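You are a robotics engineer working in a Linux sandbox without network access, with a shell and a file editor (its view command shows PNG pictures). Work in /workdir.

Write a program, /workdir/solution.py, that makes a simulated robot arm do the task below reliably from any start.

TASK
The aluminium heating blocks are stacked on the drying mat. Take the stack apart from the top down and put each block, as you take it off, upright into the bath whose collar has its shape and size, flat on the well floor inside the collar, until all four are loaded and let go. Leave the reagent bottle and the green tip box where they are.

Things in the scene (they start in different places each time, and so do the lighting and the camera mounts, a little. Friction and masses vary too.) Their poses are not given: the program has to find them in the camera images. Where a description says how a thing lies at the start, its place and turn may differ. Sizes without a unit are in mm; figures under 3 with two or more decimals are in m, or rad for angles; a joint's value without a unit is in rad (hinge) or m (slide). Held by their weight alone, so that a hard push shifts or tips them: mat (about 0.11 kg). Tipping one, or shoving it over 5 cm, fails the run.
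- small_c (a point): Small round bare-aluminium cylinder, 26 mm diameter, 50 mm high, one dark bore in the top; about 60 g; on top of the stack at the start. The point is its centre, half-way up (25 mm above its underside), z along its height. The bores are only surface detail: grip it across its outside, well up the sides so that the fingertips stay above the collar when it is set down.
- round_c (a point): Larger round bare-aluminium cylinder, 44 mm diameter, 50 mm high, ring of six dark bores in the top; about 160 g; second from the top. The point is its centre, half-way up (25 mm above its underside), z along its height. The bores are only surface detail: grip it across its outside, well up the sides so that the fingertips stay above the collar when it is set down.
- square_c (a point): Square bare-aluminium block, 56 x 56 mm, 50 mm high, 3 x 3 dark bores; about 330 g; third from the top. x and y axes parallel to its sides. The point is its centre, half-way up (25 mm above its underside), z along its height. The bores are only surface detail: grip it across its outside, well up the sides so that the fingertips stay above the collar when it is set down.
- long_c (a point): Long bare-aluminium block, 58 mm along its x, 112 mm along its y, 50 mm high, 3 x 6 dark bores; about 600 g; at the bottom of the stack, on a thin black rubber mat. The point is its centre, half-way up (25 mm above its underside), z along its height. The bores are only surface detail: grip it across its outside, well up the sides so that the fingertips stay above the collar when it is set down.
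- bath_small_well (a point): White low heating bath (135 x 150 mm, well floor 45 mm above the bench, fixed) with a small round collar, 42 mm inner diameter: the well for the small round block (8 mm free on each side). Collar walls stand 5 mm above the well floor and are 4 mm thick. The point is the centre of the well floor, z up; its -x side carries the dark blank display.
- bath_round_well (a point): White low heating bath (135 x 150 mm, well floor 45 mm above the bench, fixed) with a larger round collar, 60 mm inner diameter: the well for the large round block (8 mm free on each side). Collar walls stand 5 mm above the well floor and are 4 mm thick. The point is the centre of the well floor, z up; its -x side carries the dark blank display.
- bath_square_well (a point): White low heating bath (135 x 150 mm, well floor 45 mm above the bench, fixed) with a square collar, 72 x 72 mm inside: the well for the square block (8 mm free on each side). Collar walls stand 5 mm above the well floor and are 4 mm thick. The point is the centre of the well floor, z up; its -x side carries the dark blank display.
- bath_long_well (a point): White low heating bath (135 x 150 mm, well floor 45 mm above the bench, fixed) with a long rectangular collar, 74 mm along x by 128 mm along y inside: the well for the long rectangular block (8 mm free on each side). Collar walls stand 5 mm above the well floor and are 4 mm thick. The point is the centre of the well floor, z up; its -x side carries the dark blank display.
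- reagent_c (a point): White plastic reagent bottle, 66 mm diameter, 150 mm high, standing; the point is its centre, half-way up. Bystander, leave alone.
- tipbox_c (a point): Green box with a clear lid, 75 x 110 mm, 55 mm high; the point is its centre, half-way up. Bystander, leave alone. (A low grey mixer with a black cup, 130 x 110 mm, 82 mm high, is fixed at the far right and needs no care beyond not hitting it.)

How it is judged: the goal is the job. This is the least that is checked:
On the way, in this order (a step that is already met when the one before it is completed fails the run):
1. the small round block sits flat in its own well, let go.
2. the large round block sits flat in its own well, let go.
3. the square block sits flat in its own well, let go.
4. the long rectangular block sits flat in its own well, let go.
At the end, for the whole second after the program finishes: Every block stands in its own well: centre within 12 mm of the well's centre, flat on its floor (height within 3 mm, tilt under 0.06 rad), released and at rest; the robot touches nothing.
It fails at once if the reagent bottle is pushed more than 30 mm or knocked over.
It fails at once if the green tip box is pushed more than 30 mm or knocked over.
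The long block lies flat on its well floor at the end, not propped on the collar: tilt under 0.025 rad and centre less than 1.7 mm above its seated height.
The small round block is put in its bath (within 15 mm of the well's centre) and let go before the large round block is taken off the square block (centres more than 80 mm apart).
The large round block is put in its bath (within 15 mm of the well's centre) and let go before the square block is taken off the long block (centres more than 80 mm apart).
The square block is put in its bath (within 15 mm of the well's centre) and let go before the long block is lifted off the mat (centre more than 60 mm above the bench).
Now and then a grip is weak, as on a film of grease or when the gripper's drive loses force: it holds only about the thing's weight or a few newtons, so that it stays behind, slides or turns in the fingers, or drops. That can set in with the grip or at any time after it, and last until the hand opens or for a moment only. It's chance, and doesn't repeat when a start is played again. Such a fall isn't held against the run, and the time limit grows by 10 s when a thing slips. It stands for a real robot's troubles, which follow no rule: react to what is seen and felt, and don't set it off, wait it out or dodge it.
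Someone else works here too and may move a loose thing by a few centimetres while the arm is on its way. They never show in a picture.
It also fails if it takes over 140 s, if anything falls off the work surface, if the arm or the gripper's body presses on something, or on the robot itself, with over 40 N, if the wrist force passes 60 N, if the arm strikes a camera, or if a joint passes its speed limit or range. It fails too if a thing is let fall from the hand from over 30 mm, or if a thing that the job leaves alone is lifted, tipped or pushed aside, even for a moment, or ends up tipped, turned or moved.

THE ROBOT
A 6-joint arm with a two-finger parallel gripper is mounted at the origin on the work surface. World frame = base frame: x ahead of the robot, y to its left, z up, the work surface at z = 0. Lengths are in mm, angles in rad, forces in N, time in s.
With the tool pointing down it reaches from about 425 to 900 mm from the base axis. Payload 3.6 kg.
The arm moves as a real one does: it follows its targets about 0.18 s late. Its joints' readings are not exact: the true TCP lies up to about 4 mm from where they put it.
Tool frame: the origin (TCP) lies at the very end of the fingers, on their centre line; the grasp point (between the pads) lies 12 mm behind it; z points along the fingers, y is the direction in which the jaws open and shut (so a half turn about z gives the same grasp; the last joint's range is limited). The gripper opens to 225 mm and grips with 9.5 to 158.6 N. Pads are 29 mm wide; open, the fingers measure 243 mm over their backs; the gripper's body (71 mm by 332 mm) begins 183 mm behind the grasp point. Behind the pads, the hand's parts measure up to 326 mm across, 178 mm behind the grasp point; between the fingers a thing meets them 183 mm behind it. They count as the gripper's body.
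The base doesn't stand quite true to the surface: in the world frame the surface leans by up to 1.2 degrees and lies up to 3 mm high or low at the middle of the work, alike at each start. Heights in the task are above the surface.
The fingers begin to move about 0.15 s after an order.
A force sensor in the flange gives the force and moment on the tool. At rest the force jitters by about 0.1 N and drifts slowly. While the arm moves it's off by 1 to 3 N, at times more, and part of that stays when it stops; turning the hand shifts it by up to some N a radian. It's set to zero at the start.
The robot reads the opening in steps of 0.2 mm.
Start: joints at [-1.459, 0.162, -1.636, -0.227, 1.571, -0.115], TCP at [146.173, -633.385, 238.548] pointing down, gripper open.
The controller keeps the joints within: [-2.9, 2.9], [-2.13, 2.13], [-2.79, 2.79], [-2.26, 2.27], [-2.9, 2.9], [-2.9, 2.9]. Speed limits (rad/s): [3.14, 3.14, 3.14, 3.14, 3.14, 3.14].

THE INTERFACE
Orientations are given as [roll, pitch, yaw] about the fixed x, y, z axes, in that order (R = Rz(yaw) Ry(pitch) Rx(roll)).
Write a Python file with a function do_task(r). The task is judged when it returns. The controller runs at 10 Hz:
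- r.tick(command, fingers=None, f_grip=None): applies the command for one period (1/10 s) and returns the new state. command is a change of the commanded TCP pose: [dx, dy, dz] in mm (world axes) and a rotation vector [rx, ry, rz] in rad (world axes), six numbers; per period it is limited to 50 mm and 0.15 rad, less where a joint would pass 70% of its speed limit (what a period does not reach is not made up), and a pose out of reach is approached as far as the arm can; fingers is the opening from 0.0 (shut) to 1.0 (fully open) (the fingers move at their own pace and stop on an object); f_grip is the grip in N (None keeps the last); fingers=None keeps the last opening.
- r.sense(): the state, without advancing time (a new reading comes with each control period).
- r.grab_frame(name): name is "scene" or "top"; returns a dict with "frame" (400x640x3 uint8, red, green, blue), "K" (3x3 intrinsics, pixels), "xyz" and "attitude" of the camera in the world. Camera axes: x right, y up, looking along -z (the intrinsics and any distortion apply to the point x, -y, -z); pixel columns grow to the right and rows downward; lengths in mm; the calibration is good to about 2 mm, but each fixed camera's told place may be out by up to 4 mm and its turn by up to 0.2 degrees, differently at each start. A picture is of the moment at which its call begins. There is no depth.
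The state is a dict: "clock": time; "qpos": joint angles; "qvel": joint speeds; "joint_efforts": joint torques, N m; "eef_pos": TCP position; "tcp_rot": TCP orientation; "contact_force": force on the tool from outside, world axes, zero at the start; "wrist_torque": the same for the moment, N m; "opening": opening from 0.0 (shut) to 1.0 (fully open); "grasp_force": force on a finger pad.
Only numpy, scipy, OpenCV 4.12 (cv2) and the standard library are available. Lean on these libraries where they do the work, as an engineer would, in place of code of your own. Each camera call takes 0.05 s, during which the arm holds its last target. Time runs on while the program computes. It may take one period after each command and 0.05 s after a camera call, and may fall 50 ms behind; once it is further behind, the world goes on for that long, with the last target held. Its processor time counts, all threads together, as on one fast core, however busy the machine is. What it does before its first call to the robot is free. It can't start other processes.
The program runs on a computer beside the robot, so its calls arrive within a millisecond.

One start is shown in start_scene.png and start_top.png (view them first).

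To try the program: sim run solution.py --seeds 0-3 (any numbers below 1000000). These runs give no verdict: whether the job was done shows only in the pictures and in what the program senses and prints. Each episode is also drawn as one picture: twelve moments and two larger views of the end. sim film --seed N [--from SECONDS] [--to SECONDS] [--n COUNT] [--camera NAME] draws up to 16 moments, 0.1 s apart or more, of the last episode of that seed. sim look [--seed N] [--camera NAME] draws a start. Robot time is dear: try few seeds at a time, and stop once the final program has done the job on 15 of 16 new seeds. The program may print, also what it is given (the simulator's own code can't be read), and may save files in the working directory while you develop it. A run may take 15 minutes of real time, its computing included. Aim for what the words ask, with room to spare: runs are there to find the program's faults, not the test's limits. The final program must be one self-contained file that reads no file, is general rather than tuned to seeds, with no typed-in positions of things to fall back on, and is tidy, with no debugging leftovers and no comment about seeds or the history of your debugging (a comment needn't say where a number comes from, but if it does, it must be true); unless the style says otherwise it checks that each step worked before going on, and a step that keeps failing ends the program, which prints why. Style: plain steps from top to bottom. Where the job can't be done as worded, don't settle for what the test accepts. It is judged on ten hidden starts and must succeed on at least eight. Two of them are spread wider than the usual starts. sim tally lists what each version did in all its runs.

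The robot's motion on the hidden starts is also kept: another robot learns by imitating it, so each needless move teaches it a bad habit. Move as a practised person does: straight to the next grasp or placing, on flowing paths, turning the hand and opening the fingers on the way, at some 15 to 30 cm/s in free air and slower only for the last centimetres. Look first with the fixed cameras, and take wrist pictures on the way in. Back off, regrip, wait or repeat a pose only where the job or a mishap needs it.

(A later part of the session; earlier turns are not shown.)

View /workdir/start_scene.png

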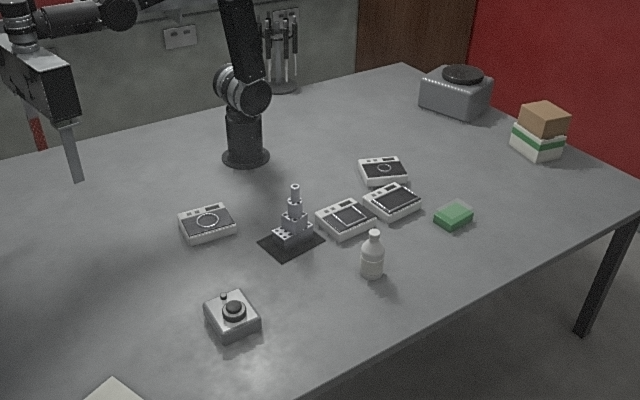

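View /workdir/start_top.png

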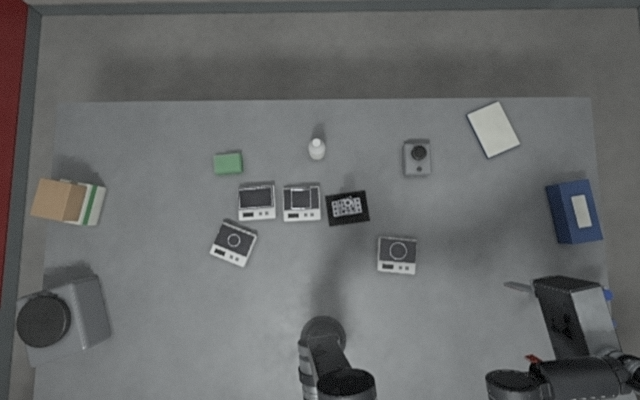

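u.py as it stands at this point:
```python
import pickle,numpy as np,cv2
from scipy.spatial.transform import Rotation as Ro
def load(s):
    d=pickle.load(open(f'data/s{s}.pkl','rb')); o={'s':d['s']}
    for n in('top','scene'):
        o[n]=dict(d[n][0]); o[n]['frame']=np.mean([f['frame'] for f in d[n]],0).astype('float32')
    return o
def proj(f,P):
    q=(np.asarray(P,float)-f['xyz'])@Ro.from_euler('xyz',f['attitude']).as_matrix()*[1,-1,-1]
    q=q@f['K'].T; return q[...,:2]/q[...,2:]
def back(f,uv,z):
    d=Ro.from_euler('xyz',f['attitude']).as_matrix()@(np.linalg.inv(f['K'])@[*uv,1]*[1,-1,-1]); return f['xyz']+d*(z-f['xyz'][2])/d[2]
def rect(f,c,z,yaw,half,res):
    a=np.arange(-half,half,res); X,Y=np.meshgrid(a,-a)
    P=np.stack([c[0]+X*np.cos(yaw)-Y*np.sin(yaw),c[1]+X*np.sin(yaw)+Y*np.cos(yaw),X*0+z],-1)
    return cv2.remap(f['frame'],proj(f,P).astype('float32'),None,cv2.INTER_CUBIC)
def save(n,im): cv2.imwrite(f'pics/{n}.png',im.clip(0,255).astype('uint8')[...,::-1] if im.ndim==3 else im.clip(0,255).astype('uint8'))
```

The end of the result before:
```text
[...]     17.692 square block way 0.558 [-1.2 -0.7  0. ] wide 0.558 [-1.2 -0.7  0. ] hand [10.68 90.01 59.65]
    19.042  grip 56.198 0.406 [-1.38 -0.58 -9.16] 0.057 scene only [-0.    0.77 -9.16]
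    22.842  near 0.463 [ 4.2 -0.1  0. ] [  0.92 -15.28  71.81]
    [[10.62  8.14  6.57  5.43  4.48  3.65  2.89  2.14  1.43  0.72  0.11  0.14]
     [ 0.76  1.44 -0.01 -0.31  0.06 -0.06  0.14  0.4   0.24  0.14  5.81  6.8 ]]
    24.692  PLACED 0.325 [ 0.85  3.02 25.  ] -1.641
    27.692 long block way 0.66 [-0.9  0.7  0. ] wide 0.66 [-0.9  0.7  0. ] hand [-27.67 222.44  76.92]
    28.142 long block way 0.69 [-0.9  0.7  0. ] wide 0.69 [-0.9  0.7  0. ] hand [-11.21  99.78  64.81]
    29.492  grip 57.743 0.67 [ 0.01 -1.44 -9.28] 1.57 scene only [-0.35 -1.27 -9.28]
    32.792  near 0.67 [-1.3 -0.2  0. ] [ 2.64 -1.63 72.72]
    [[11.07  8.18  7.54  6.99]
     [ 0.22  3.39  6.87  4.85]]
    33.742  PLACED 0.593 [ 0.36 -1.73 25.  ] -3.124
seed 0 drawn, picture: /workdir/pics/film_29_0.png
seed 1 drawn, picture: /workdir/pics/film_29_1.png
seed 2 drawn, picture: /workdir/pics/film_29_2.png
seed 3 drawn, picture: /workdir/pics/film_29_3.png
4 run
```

```bash
cd /workdir; cat > lg.py <<'E'
import sys,pickle
exec(open('p1.py').read());np.set_printoptions(precision=2,suppress=True,linewidth=200)
L,P,I=pickle.load(open(f'data/r{sys.argv[1]}.pkl','rb'))
for s,t,f,g in L:
    if float(sys.argv[2])<=s['clock']<=float(sys.argv[3]): print('%.2f'%s['clock'],hand_pose(s).p.round(1),'%.1f'%t[2],'op %.1f gf %.1f/%s'%(s['opening']*225,s['grasp_force'],g),s['contact_force'].round(1),s['wrist_torque'])
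E
python3 lg.py 3 9.4 13.4;echo; python3 lg.py 2 18.7 22.6; echo; python3 lg.py 3 29.2 33.8; echo; python3 lg.py 1 13.4 14.7; sim tally; sim film --seed 3 --from 10 --to 13.3 --n 12
```

View /workdir/pics/film_29_3.png

```text
9.49 [ 467.2 -409.1  128.8] 119.0 op 84.0 gf 0.0/30.0 [-0.5 -0.1 -0.5] [-0.07  0.02 -0.01]
9.59 [ 466.5 -408.8  123.7] 119.0 op 84.0 gf 0.0/30.0 [-1.  -0.  -0.3] [-0.05  0.03 -0.  ]
9.69 [ 466.1 -408.6  121.5] 119.0 op 81.1 gf 0.0/30.0 [-0.4  0.4  0.1] [-0.05  0.01 -0.01]
9.79 [ 465.8 -408.6  120.6] 119.0 op 69.3 gf 0.0/30.0 [-0.4  0.6  0.3] [-0.05  0.01  0.  ]
9.89 [ 465.6 -408.5  120.1] 119.0 op 56.0 gf 0.0/30.0 [-0.4  0.3  0.5] [-0.05  0.02 -0.03]
9.99 [ 465.4 -408.5  119.9] 119.0 op 43.5 gf 30.1/30.0 [-0.3  0.8  1.7] [ 0.18 -0.09 -0.01]
10.19 [ 465.4 -408.6  119.9] 125.5 op 43.6 gf 21.7/30.0 [-0.7  0.4  1.5] [0.04 0.06 0.  ]
10.29 [ 464.2 -407.2  119.3] 138.5 op 43.8 gf 10.8/30.0 [ 0.8 -1.7 -0.7] [-0.33 -0.27 -0.01]
10.39 [ 461.4 -403.9  124.3] 146.2 op 43.8 gf 10.7/30.0 [-2.2 -1.  -3.7] [-0.31  0.22 -0.  ]
10.49 [ 462.9 -399.3  135.6] 148.8 op 43.5 gf 30.1/30.0 [-2.1 -3.   0.3] [-0.47  0.04  0.01]
10.59 [ 467.7 -389.   146.9] 148.9 op 43.5 gf 30.0/30.0 [-0.2 -4.2  2. ] [-0.59 -0.1  -0.  ]
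10.69 [ 470.9 -368.2  151.4] 148.2 op 43.5 gf 30.0/30.0 [-0.7 -1.2 -0.2] [-0.18  0.01 -0.01]
10.79 [ 472.4 -341.8  151.1] 146.4 op 43.5 gf 30.0/30.0 [-1.2 -0.1 -1.2] [-0.12 -0.    0.  ]
10.89 [ 473.1 -313.4  149. ] 144.3 op 43.5 gf 30.0/30.0 [-1.2  0.1 -2.7] [-0.01  0.09 -0.  ]
10.99 [ 474.9 -285.6  147.1] 142.3 op 43.5 gf 30.0/30.0 [-0.1 -0.4 -1.3] [-0.07  0.    0.  ]
11.09 [ 477.2 -258.1  145.2] 140.3 op 43.5 gf 30.0/30.0 [-1.  -0.3 -2.1] [-0.06  0.   -0.  ]
11.19 [ 479.3 -230.5  143.2] 138.2 op 43.5 gf 30.0/30.0 [-0.4  0.9 -1.5] [-0.05  0.01 -0.  ]
11.29 [ 481.5 -203.   141.1] 136.2 op 43.5 gf 30.0/30.0 [-1.4 -0.  -1.8] [-0.05  0.01  0.  ]
11.39 [ 483.7 -175.4  139.1] 134.1 op 43.5 gf 30.0/30.0 [-0.7 -0.3 -1.6] [-0.06  0.    0.  ]
11.49 [ 485.9 -147.8  137. ] 132.1 op 43.5 gf 30.0/30.0 [-1.3 -0.4 -1.3] [-0.04 -0.   -0.  ]
11.59 [ 488.2 -120.2  134.9] 130.0 op 43.5 gf 30.0/30.0 [-0.8 -0.1 -1.5] [-0.04  0.02 -0.  ]
11.69 [490.4 -92.7 132.8] 128.0 op 43.5 gf 30.0/30.0 [-0.4  0.5 -1.4] [-0.04  0.01 -0.01]
11.79 [492.8 -64.8 130.8] 125.9 op 43.5 gf 30.0/30.0 [-1.4  0.2 -1.7] [-0.03  0.01 -0.01]
11.89 [495.1 -37.2 128.9] 124.0 op 43.5 gf 30.0/30.0 [ 0.6  0.4 -2.1] [-0.    0.01 -0.01]
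11.99 [497.9 -10.5 128.8] 122.2 op 43.5 gf 30.0/30.0 [-0.1  1.5 -2.6] [ 0.08  0.01 -0.01]
12.09 [500.4  13.5 128.4] 118.9 op 43.5 gf 30.0/30.0 [-0.2  1.3 -0.9] [ 0.14  0.03 -0.01]
12.19 [502.1  33.6 126. ] 111.1 op 43.5 gf 30.0/30.0 [-0.4  1.3  0.4] [ 0.2  -0.01  0.  ]
12.29 [503.6  48.6 120.3] 95.9 op 43.5 gf 30.0/30.0 [-0.8  2.   1.7] [0.18 0.02 0.01]
12.39 [504.2  57.8 109.3] 82.0 op 43.5 gf 30.0/30.0 [-0.4  2.3 -0.2] [0.17 0.03 0.  ]
12.54 [504.1  63.2  91.9] 69.5 op 43.5 gf 30.0/30.0 [-0.5  0.9 -1. ] [ 0.03  0.07 -0.01]
12.64 [504.3  64.2  82.2] 66.9 op 43.5 gf 30.0/30.0 [-0.  -0.2 -2. ] [-0.01  0.02  0.  ]
12.74 [504.2  64.6  75.1] 66.2 op 43.8 gf 12.0/12 [-0.6 -0.  -2.1] [-0.11  0.05  0.  ]
12.84 [506.7  64.8  73.4] 65.5 op 43.8 gf 12.0/12 [-4.9 -0.2 25.4] [-0.32  1.65  0.03]
12.94 [507.3  64.8  72.2] 64.8 op 43.8 gf 12.0/12 [-4.4 -2.8 23.9] [-1.15  1.55  0.01]
13.04 [507.3  64.7  71.2] 64.1 op 43.8 gf 12.0/12 [-4.7 -3.  23.8] [-1.18  1.5   0.01]
13.14 [507.3  64.7  70.4] 63.4 op 43.8 gf 12.0/12 [-4.8 -3.  23.7] [-1.2   1.53  0.02]
13.24 [507.3  64.7  69.6] 62.7 op 43.8 gf 12.0/12 [-4.9 -3.2 23.8] [-1.21  1.52  0.01]
13.34 [507.3  64.7  68.9] 62.0 op 43.8 gf 12.0/12 [-4.9 -3.2 24.1] [-1.2   1.51  0.01]

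18.79 [574.8 351.6  71.3] 69.0 op 81.3 gf 0.0/40.0 [-0.4 -0.8  0.9] [-0.1   0.06  0.  ]
18.89 [574.5 351.8  70.5] 69.0 op 68.0 gf 0.0/40.0 [-0.4 -0.9  0.9] [-0.1   0.05  0.01]
18.99 [574.3 352.   70. ] 69.0 op 55.8 gf 40.5/40.0 [-1.3 -1.3  2.9] [-0.37  0.46  0.02]
19.19 [574.4 352.1  70. ] 75.5 op 55.8 gf 40.0/40.0 [-1.3 -1.1  3.6] [-0.22  0.51  0.03]
19.29 [573.4 351.6  70.1] 90.9 op 55.8 gf 40.0/40.0 [2.2 0.4 3. ] [ 0.3  -0.78  0.02]
19.39 [569.  349.7  74.7] 106.7 op 55.8 gf 40.0/40.0 [-1.3 -0.8 -6.7] [-0.11  0.15  0.01]
19.49 [569.  349.9  88.3] 116.0 op 55.8 gf 40.0/40.0 [-0.9  1.6 -2.4] [0.34 0.   0.02]
19.59 [569.2 345.9 100.6] 119.6 op 55.8 gf 40.0/40.0 [-1.4  1.8 -2.4] [0.34 0.06 0.  ]
19.69 [572.4 335.2 112.1] 120.0 op 55.8 gf 40.0/40.0 [ 0.5  2.8 -1.8] [ 0.52 -0.21  0.02]
19.79 [576.5 316.2 120.4] 120.0 op 55.8 gf 40.0/40.0 [0.2 1.5 0.4] [ 0.18 -0.13  0.01]
19.89 [575.3 290.3 121. ] 120.0 op 55.8 gf 40.0/40.0 [-1.6  0.8 -2.3] [ 0.03 -0.02  0.02]
19.99 [573.4 262.6 120.2] 120.0 op 55.8 gf 40.0/40.0 [-1.1 -1.3 -3.3] [-0.04  0.06  0.01]
20.09 [573.4 235.  120.4] 120.0 op 55.8 gf 40.0/40.0 [-0.5  0.3 -2.2] [-0.04 -0.03  0.01]
20.19 [573.4 207.1 120.6] 120.0 op 55.8 gf 39.6/40.0 [ 0.2 -0.2 -3.4] [-0.08 -0.05  0.01]
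20.29 [573.1 179.2 120.5] 120.0 op 55.8 gf 40.0/40.0 [-0.6 -1.1 -2.8] [-0.06 -0.01  0.02]
20.39 [572.9 151.2 120.5] 120.0 op 55.8 gf 40.0/40.0 [-0.2 -0.  -3.1] [-0.06 -0.02  0.01]
20.49 [572.7 123.3 120.5] 120.0 op 55.8 gf 40.0/40.0 [-0.8  0.5 -2.7] [-0.06 -0.01  0.  ]
20.59 [572.5  95.4 120.5] 120.0 op 55.8 gf 40.0/40.0 [-0.5 -0.1 -2.9] [-0.06 -0.02 -0.  ]
20.69 [572.3  67.5 120.5] 120.0 op 55.8 gf 40.0/40.0 [ 0.3  0.4 -3.6] [-0.05 -0.02  0.  ]
20.79 [572.1  39.7 120.5] 120.0 op 55.8 gf 40.0/40.0 [-0.6  0.7 -2.6] [-0.06 -0.02  0.01]
20.89 [572.   11.9 120.4] 120.0 op 55.8 gf 40.0/40.0 [-0.8 -1.3 -2.7] [-0.07 -0.03  0.01]
20.99 [571.6 -15.6 120.8] 120.0 op 55.8 gf 40.0/40.0 [-0.5 -1.4 -3. ] [-0.16 -0.02  0.02]
21.09 [570.2 -41.  121.3] 119.4 op 55.8 gf 40.0/40.0 [-0.4 -1.4 -2.6] [-0.23 -0.04 -0.  ]
21.19 [568.2 -62.7 120.3] 115.9 op 55.8 gf 40.0/40.0 [-1.7 -1.8 -1.9] [-0.26  0.02  0.01]
21.29 [567.3 -80.3 117.6] 106.6 op 55.8 gf 40.0/40.0 [-1.9 -1.5 -2.2] [-0.28  0.18  0.01]
21.39 [571.2 -94.  114. ] 90.7 op 55.8 gf 40.0/40.0 [-1.9 -2.2 -2.3] [-0.26  0.21  0.02]
21.49 [ 574.5 -102.2  105.3] 78.3 op 55.8 gf 40.0/40.0 [ 0.2 -2.8 -1.4] [-0.28 -0.08  0.02]
21.64 [ 573.8 -105.9   88.2] 68.2 op 55.8 gf 40.0/40.0 [-1.2 -1.2 -2.3] [-0.1   0.04  0.03]
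21.74 [ 573.3 -106.5   79. ] 67.0 op 55.8 gf 40.0/40.0 [-0.7 -1.  -3.1] [-0.07 -0.01  0.03]
21.84 [ 572.1 -106.4   72.4] 66.3 op 56.0 gf 12.0/12 [-0.3 -1.6 -3.7] [-0.04  0.03  0.01]
21.94 [ 571.6 -106.3   69.3] 65.6 op 56.0 gf 12.0/12 [-0.6 -1.5 -2.4] [-0.05  0.01  0.01]
22.04 [ 571.3 -106.7   67.7] 64.9 op 56.0 gf 12.0/12 [-0.7 -1.2 -2.7] [-0.06  0.01  0.03]
22.14 [ 571.2 -106.8   66.7] 64.2 op 56.0 gf 12.0/12 [-3.1  0.5  7. ] [0.16 1.05 0.  ]
22.24 [ 571.8 -107.2   66.7] 67.0 op 56.0 gf 12.0/12 [-1.5 -0.3  5.9] [ 0.09  0.66 -0.01]
22.34 [ 571.8 -107.2   66.7] 67.0 op 56.0 gf 30.0/30 [-1.5 -0.4  6.1] [ 0.11  0.64 -0.  ]
22.44 [ 571.8 -107.2   66.7] 67.0 op 58.9 gf 0.0/30 [-0.1 -1.5  0.8] [-0.08 -0.15  0.03]
22.54 [ 571.6 -107.2   66.6] 67.0 op 70.5 gf 0.0/30 [-0.2 -1.7  1.1] [-0.1  -0.13  0.03]

29.29 [ 466.8 -407.8   20.5] 19.0 op 83.4 gf 0.0/55.0 [ 0.2 -0.6  0.4] [-0.01  0.01 -0.  ]
29.39 [ 466.4 -408.    20. ] 19.0 op 70.1 gf 0.0/55.0 [ 0.3 -0.6  1. ] [-0.01  0.02 -0.  ]
29.49 [ 466.  -408.1   19.7] 19.0 op 57.7 gf 54.6/55.0 [-2.5  2.2  5.2] [1.13 0.58 0.01]
29.69 [ 466.  -408.1   19.7] 25.5 op 57.7 gf 55.0/55.0 [-0.2  1.5  5.2] [ 0.82  0.4  -0.01]
29.79 [ 464.9 -406.9   19.8] 41.0 op 57.7 gf 55.0/55.0 [ 2.3 -2.  -6.7] [-0.44 -0.42  0.02]
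29.89 [ 461.8 -403.2   25.8] 64.8 op 57.7 gf 55.0/55.0 [  0.5  -1.  -10.6] [0.08 0.1  0.01]
29.99 [ 462.3 -404.    43.1] 87.3 op 57.7 gf 55.0/55.0 [ 0.2 -1.3 -6.5] [-0.15 -0.08  0.02]
30.09 [ 463.  -404.7   63.9] 105.1 op 57.7 gf 55.0/55.0 [ 0.9 -1.4 -5.3] [-0.14 -0.11 -0.  ]
30.19 [ 463.3 -404.8   83.4] 116.7 op 57.7 gf 55.0/55.0 [ 0.9 -1.8 -4.1] [-0.18 -0.09  0.01]
30.29 [ 464.6 -402.    98.8] 123.2 op 57.7 gf 55.0/55.0 [-1.8 -4.1 -4.6] [-0.51  0.17  0.01]
30.39 [ 469.5 -392.5  109.5] 127.5 op 57.7 gf 55.0/55.0 [-2.1 -4.9 -5.5] [-0.59  0.3   0.02]
30.49 [ 479.5 -375.9  118.1] 131.5 op 57.7 gf 55.0/55.0 [-0.3 -2.9 -5.3] [-0.37  0.04  0.01]
30.59 [ 491.7 -355.   124.3] 135.4 op 57.7 gf 55.0/55.0 [ 0.4 -3.2 -4.9] [-0.2  -0.01 -0.01]
30.69 [ 504.4 -332.1  129.2] 139.4 op 57.7 gf 55.0/55.0 [ 1.1 -1.6 -4.4] [-0.17 -0.07  0.  ]
30.79 [ 516.3 -307.7  132.5] 143.4 op 57.7 gf 55.0/55.0 [ 0.4 -0.6 -5.3] [-0.07 -0.04  0.01]
30.89 [ 528.8 -283.4  136.2] 147.4 op 57.7 gf 55.0/55.0 [ 1.3 -1.5 -5.8] [-0.09 -0.04  0.02]
30.99 [ 541.6 -259.4  140.2] 151.3 op 57.7 gf 55.0/55.0 [ 0.3 -0.6 -5.4] [-0.08 -0.06  0.01]
31.09 [ 554.4 -235.2  144.1] 155.3 op 57.7 gf 55.0/55.0 [ 0.5 -1.  -5.6] [-0.08 -0.04 -0.  ]
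31.19 [ 567.2 -211.1  148.4] 159.3 op 57.7 gf 55.0/55.0 [-0.6 -0.  -6.1] [-0.06 -0.03  0.01]
31.29 [ 580.4 -187.1  154.4] 163.3 op 57.7 gf 55.0/55.0 [ 0.9 -0.5 -6.3] [-0.07 -0.03  0.  ]
31.39 [ 594.1 -163.   160.8] 167.2 op 57.7 gf 55.0/55.0 [ 0.1 -0.5 -4.9] [-0.06 -0.05  0.01]
31.49 [ 607.1 -138.5  165.1] 171.2 op 57.7 gf 55.0/55.0 [-0.3  0.1 -5.8] [-0.05  0.02  0.01]
31.59 [ 620.  -114.1  169.2] 175.2 op 57.7 gf 55.0/55.0 [ 0.7 -0.5 -5.5] [-0.05  0.02 -0.  ]
31.69 [633.  -89.7 173.2] 179.2 op 57.7 gf 55.0/55.0 [ 0.1 -0.1 -5.2] [-0.05  0.01  0.01]
31.79 [646.  -65.3 177.2] 183.1 op 57.7 gf 55.0/55.0 [-0.5 -0.6 -6.2] [-0.05  0.01  0.  ]
31.89 [658.9 -40.9 181.2] 186.8 op 57.7 gf 55.0/55.0 [ 0.5 -0.5 -6.9] [ 0.   -0.03  0.01]
31.99 [671.3 -17.5 185. ] 189.7 op 57.7 gf 55.0/55.0 [ 0.1  0.2 -5.5] [ 0.09 -0.08  0.01]
32.09 [682.3   3.5 188.3] 190.8 op 57.7 gf 55.0/55.0 [ 0.5  0.  -5.8] [ 0.16 -0.09 -0.  ]
32.19 [691.5  21.2 190.4] 187.2 op 57.7 gf 55.0/55.0 [-0.1  0.6 -4.4] [ 0.11 -0.06  0.  ]
32.29 [699.   35.8 189.2] 176.0 op 57.7 gf 55.0/55.0 [ 2.4  1.5 -1.9] [ 0.24 -0.37 -0.02]
32.39 [702.   45.8 180.9] 154.7 op 57.7 gf 55.0/55.0 [-3.3  1.2 -9.2] [ 0.23  0.58 -0.01]
32.49 [709.6  50.8 170.9] 128.9 op 57.7 gf 55.0/55.0 [ 2.4 -0.2 -0.5] [ 0.1  -0.32  0.  ]
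32.59 [711.1  52.8 150.4] 107.5 op 57.7 gf 55.0/55.0 [ 1.  -0.7 -5.3] [-0.01 -0.04 -0.01]
32.69 [711.1  53.5 127.9] 90.6 op 57.7 gf 55.0/55.0 [ 1.5  0.1 -6. ] [-0.04  0.03  0.  ]
32.79 [711.   53.7 108.4] 78.1 op 57.7 gf 55.0/55.0 [-0.   0.6 -6.2] [-0.06  0.02  0.01]
32.94 [710.7  53.8  87.9] 67.9 op 57.7 gf 55.0/55.0 [ 0.4 -1.  -6. ] [-0.08  0.05  0.01]
33.04 [710.4  54.   78.4] 66.7 op 57.7 gf 55.0/55.0 [ 0.6 -0.5 -6.6] [-0.07 -0.03  0.01]
33.14 [709.4  54.5  71.8] 66.0 op 57.9 gf 12.0/12 [-0.4 -0.4 -6.4] [-0.06  0.05  0.01]
33.24 [709.1  54.7  68.9] 65.3 op 57.9 gf 12.0/12 [-0.1 -0.1 -3.2] [-0.05  0.11  0.03]
33.34 [709.7  54.8  68.3] 64.6 op 57.9 gf 12.0/12 [-1.2 -0.5  3.6] [-0.12  0.66  0.02]
33.44 [709.8  54.9  67.7] 68.6 op 57.9 gf 12.0/12 [ 1.5 -0.6  1.6] [-0.13 -0.36  0.01]
33.54 [709.8  54.9  67.7] 68.6 op 57.9 gf 30.0/30 [ 0.2 -0.6  3.2] [-0.16  0.23  0.03]
33.64 [709.6  54.9  67.6] 68.6 op 60.8 gf 0.0/30 [ 0.4 -0.5  0.9] [-0.12 -0.05  0.01]
33.74 [708.3  55.1  66.7] 68.6 op 72.6 gf 0.0/30 [ 0.6  0.2 -0.3] [-0.03 -0.05  0.02]

13.40 [570.1 -76.2 127.2] 105.4 op 43.5 gf 30.0/30.0 [-0.2  0.7 -0.5] [-0.14  0.28  0.05]
13.50 [558.2 -79.7 115.6] 89.1 op 43.5 gf 30.0/30.0 [ 1.6  1.  -3.3] [-0.17 -0.02  0.03]
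13.65 [551.3 -82.1 100.6] 72.9 op 43.5 gf 30.0/30.0 [ 1.3  1.6 -0.4] [-0.07  0.15  0.04]
13.75 [549.9 -82.6  89. ] 67.8 op 43.5 gf 30.0/30.0 [ 1.9  1.4 -1.9] [-0.06  0.06  0.04]
13.85 [548.9 -82.8  79.7] 66.9 op 43.5 gf 30.0/30.0 [ 1.6  2.2 -3. ] [-0.03  0.03  0.03]
13.95 [548.2 -83.1  73.9] 66.2 op 43.8 gf 12.0/12 [ 1.2  1.9 -1.9] [-0.05  0.03  0.03]
14.05 [547.4 -83.4  70.3] 65.5 op 43.8 gf 12.0/12 [ 1.8  1.6 -1.3] [-0.05  0.03  0.02]
14.15 [547.  -83.7  68.2] 64.8 op 43.8 gf 12.0/12 [2.7 2.9 0.5] [ 0.19 -0.17  0.04]
14.25 [547.  -84.   67.1] 64.1 op 43.8 gf 12.0/12 [2.2 2.  2.3] [ 0.04 -0.17  0.02]
14.35 [546.6 -84.   66.1] 67.4 op 43.8 gf 12.0/12 [1.7 1.8 0.6] [ 0.02 -0.11  0.05]
14.45 [546.6 -84.1  66.1] 67.4 op 43.5 gf 30.0/30 [ 1.1  1.8 -0.2] [-0.01  0.02  0.04]
14.55 [546.3 -84.1  65.9] 67.4 op 46.5 gf 0.0/30 [1.6 1.4 0.6] [-0.11 -0.04  0.04]
14.65 [545.  -83.7  65.1] 67.4 op 58.1 gf 0.0/30 [1.6 1.1 0.2] [-0.09 -0.    0.05]
version 1, cap.py: 4 runs, on seeds 0-3; peak wrist force 0 N, highest fall 0 mm, largest shift of a thing to be left alone 0 mm
version 2, cal.py: 1 runs, on seeds 1; peak wrist force 40 N, highest fall 0 mm, largest shift of a thing to be left alone 0 mm
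version 3, cap.py: 20 runs, on seeds 4-23; peak wrist force 0 N, highest fall 0 mm, largest shift of a thing to be left alone 0 mm
version 4, dev.py: 4 runs, on seeds 0-3; peak wrist force 25 N, highest fall 0 mm, largest shift of a thing to be left alone 0 mm
The program as it stands hasn't run.
picture: /workdir/pics/part_0_3.png
```

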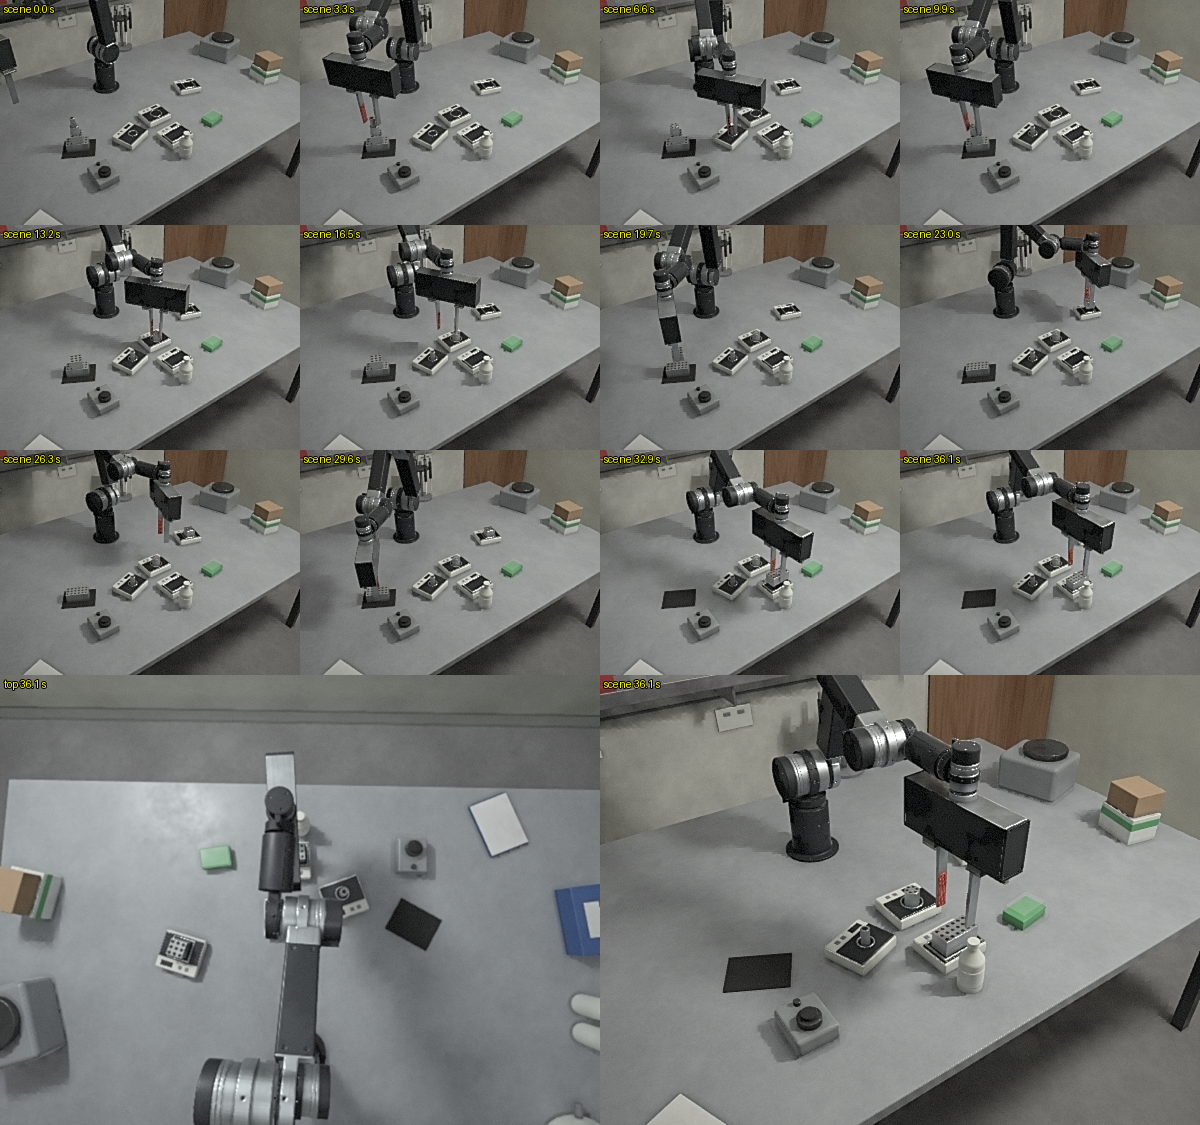

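```bash
cd /workdir; cat > pv.py <<'E'
import sys,pickle
exec(open('p1.py').read())
from u import save
rows=[]
for a in sys.argv[1:]:
    s,t0,t1=a.split(':');L,P,I=pickle.load(open(f'data/r{s}.pkl','rb'));row=[]
    for n,shot,st in P:
        if n=='scene' and float(t0)<=st['clock']<=float(t1):
            v=View(shot,I['fixes'][n],st);u=v.project(hand_pose(st).p).round();k=6
            im=cv2.warpAffine(shot['frame'],np.array([[k,0,190-k*u[0]],[0,k,170-k*u[1]]]),(380,340),flags=2)
            cv2.putText(im,'%s %.2f'%(s,st['clock']),(5,20),0,.6,(255,255,0));row.append(im)
    rows.append(np.hstack((row+[row[0]*0]*5)[:5]))
save('a',np.vstack(rows))
E
python3 pv.py 1:10:15 1:15.1:20 2:17:23 3:27:34; python3 lg.py 1 18.3 19.8; python3 lg.py 1 25.1 26
```

View /workdir/pics/a.png

```text
18.35 [574.7 118.4 120.8] 119.3 op 55.8 gf 40.0/40.0 [-1.2  0.6 -2.2] [ 0.12  0.1  -0.03]
18.45 [561.2 135.6 120.2] 115.3 op 55.8 gf 40.0/40.0 [-2.5  0.8 -1.6] [ 0.12  0.14 -0.01]
18.55 [550.6 149.  117.7] 105.0 op 55.8 gf 40.0/40.0 [-2.6  0.7 -0.4] [ 0.17  0.18 -0.01]
18.65 [543.6 158.  111.7] 89.1 op 55.8 gf 40.0/40.0 [-1.9  0.9 -4. ] [ 0.17  0.17 -0.01]
18.80 [539.6 164.3  99.2] 73.0 op 55.8 gf 40.0/40.0 [-1.9 -0.2 -1.2] [ 0.03  0.16 -0.02]
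18.90 [538.7 165.7  88.1] 68.0 op 55.8 gf 40.0/40.0 [-1.3 -0.9 -2.6] [-0.02  0.04  0.  ]
19.00 [537.9 166.1  79. ] 67.1 op 55.8 gf 40.0/40.0 [-1.6 -0.4 -3.9] [-0.05  0.08 -0.01]
19.10 [537.6 166.1  73.4] 66.4 op 56.0 gf 12.0/12 [-1.3 -0.3 -3.3] [-0.06  0.02 -0.01]
19.20 [537.2 166.3  70.2] 65.7 op 56.0 gf 12.0/12 [-1.5 -0.7 -2.5] [-0.06  0.03 -0.02]
19.30 [537.2 166.4  68.4] 65.0 op 56.0 gf 12.1/12 [-1.9 -0.4  1.4] [-0.04  0.29 -0.01]
19.40 [537.3 166.3  67.5] 68.7 op 56.0 gf 12.0/12 [-0.2 -0.8  0.8] [-0.08 -0.11 -0.01]
19.50 [537.3 166.3  67.5] 68.7 op 56.0 gf 30.0/30 [-1.5 -0.8  1.2] [-0.11  0.22 -0.01]
19.60 [536.8 166.3  67.2] 68.7 op 58.9 gf 0.0/30 [-0.8 -0.7  0.1] [-0.06 -0.07 -0.02]
19.70 [535.4 166.   66.3] 68.7 op 70.5 gf 0.0/30 [-1.2 -0.8 -0.1] [-0.04 -0.06 -0.01]
25.10 [540.  436.4 111.9] 87.6 op 57.7 gf 55.0/55.0 [-0.8  1.5 -6.7] [0.1  0.43 0.02]
25.25 [541.3 446.2  97.9] 72.2 op 57.7 gf 55.0/55.0 [ 0.9  1.8 -4.4] [0.12 0.02 0.02]
25.35 [539.9 447.1  85.2] 67.7 op 57.7 gf 55.0/55.0 [ 0.5  0.9 -7.7] [-0.01  0.07  0.  ]
25.45 [538.6 447.   75.4] 67.0 op 57.7 gf 55.0/55.0 [ 0.6  0.4 -8.3] [-0.07  0.08  0.02]
25.55 [538.  446.9  70.6] 66.3 op 57.9 gf 12.0/12 [ 0.8  0.4 -7.9] [-0.08  0.07  0.02]
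25.65 [537.9 446.9  68.6] 65.6 op 57.9 gf 12.0/12 [ 0.8  0.8 -6.5] [-0.06  0.04  0.01]
25.75 [537.7 446.9  67.4] 64.9 op 57.9 gf 12.0/12 [ 1.   0.9 -6.3] [-0.06  0.04  0.02]
25.85 [537.5 446.9  66.4] 64.2 op 57.9 gf 12.0/12 [ 1.2  1.  -6.2] [-0.07  0.05  0.  ]
25.95 [537.4 446.8  65.5] 63.5 op 57.9 gf 12.0/12 [ 1.   1.1 -5.8] [-0.07  0.03  0.01]
```

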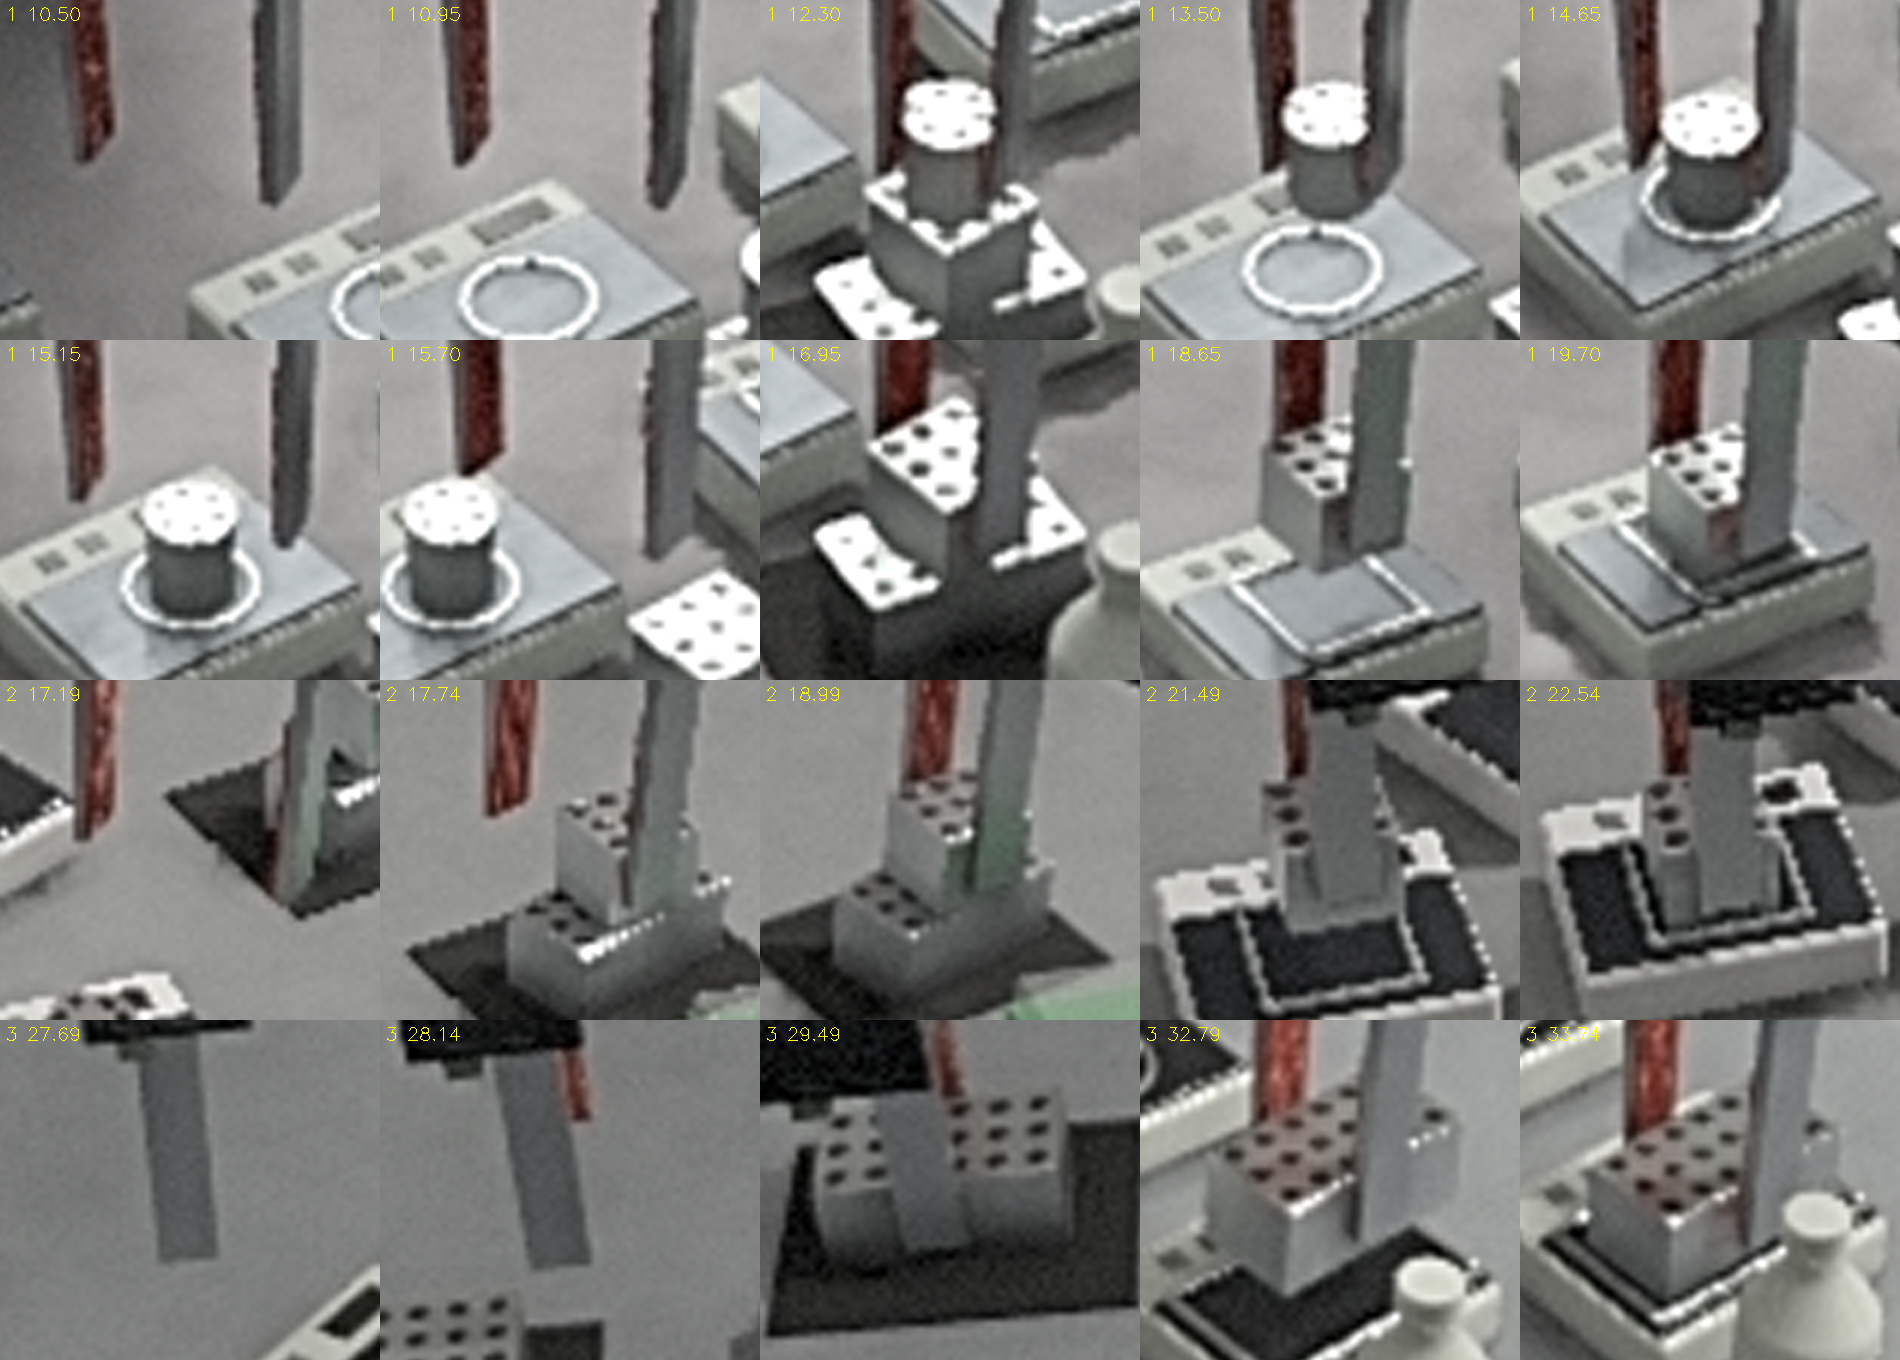

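```bash
cd /workdir; cat > fk.py <<'E'
import pickle,numpy as np,itertools
from scipy.spatial.transform import Rotation as Ro
S=[l[0] for s in range(4) for l in pickle.load(open(f'data/r{s}.pkl','rb'))[0]]
q=np.array([s['qpos'] for s in S]);p=np.array([s['eef_pos'] for s in S]);R=Ro.from_euler('xyz',[s['tcp_rot'] for s in S])
e=(Ro.from_euler('z',-q[:,:1])*R*Ro.from_euler('x',np.pi)).as_euler('YXZ')
ph=q[:,1]-q[:,2]+q[:,3]-np.pi/2
for a,b in((e[:,0],ph),(e[:,1],q[:,4]-np.pi/2),(e[:,2],q[:,5])): c=np.polyfit(b,a,1);print(c,np.std(np.polyval(c,b)-a))
l=Ro.from_euler('z',-q[:,:1]);P=l.apply(p);z=(l*R).apply([0,0,1]);o=np.ones(len(q));v=lambda a:np.c_[np.sin(a),0*a,np.cos(a)]
B=[np.c_[o,0*o,0*o],np.c_[0*o,o,0*o],np.c_[0*o,0*o,o],v(q[:,1]),v(q[:,1]+np.pi/2),v(q[:,1]-q[:,2]),v(q[:,1]-q[:,2]+np.pi/2),v(ph+np.pi/2),z]
A=np.stack([b.ravel() for b in B],1);x=np.linalg.lstsq(A,P.ravel(),rcond=None)[0];print(x.round(2),np.std(A@x-P.ravel()),q.min(0),q.max(0))
E
python3 fk.py
```

```text
[1.00000000e+00 7.19980069e-17] 3.2063532694685983e-16
[ 1.00000000e+00 -5.17988504e-17] 2.3212314974526867e-16
[-1.00000000e+00 -8.40194314e-17] 4.430420349226587e-16
[  0.    74.79 279.9  429.4   -0.   344.54   0.   240.9  387.78] 2.1873873093442268e-13 [-1.45930797 -0.34688715 -2.57727321 -1.05544469  1.57075023 -0.11531479] [ 0.72057989  0.51963056 -1.56058742 -0.16602021  1.58932665  2.55297363]
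```

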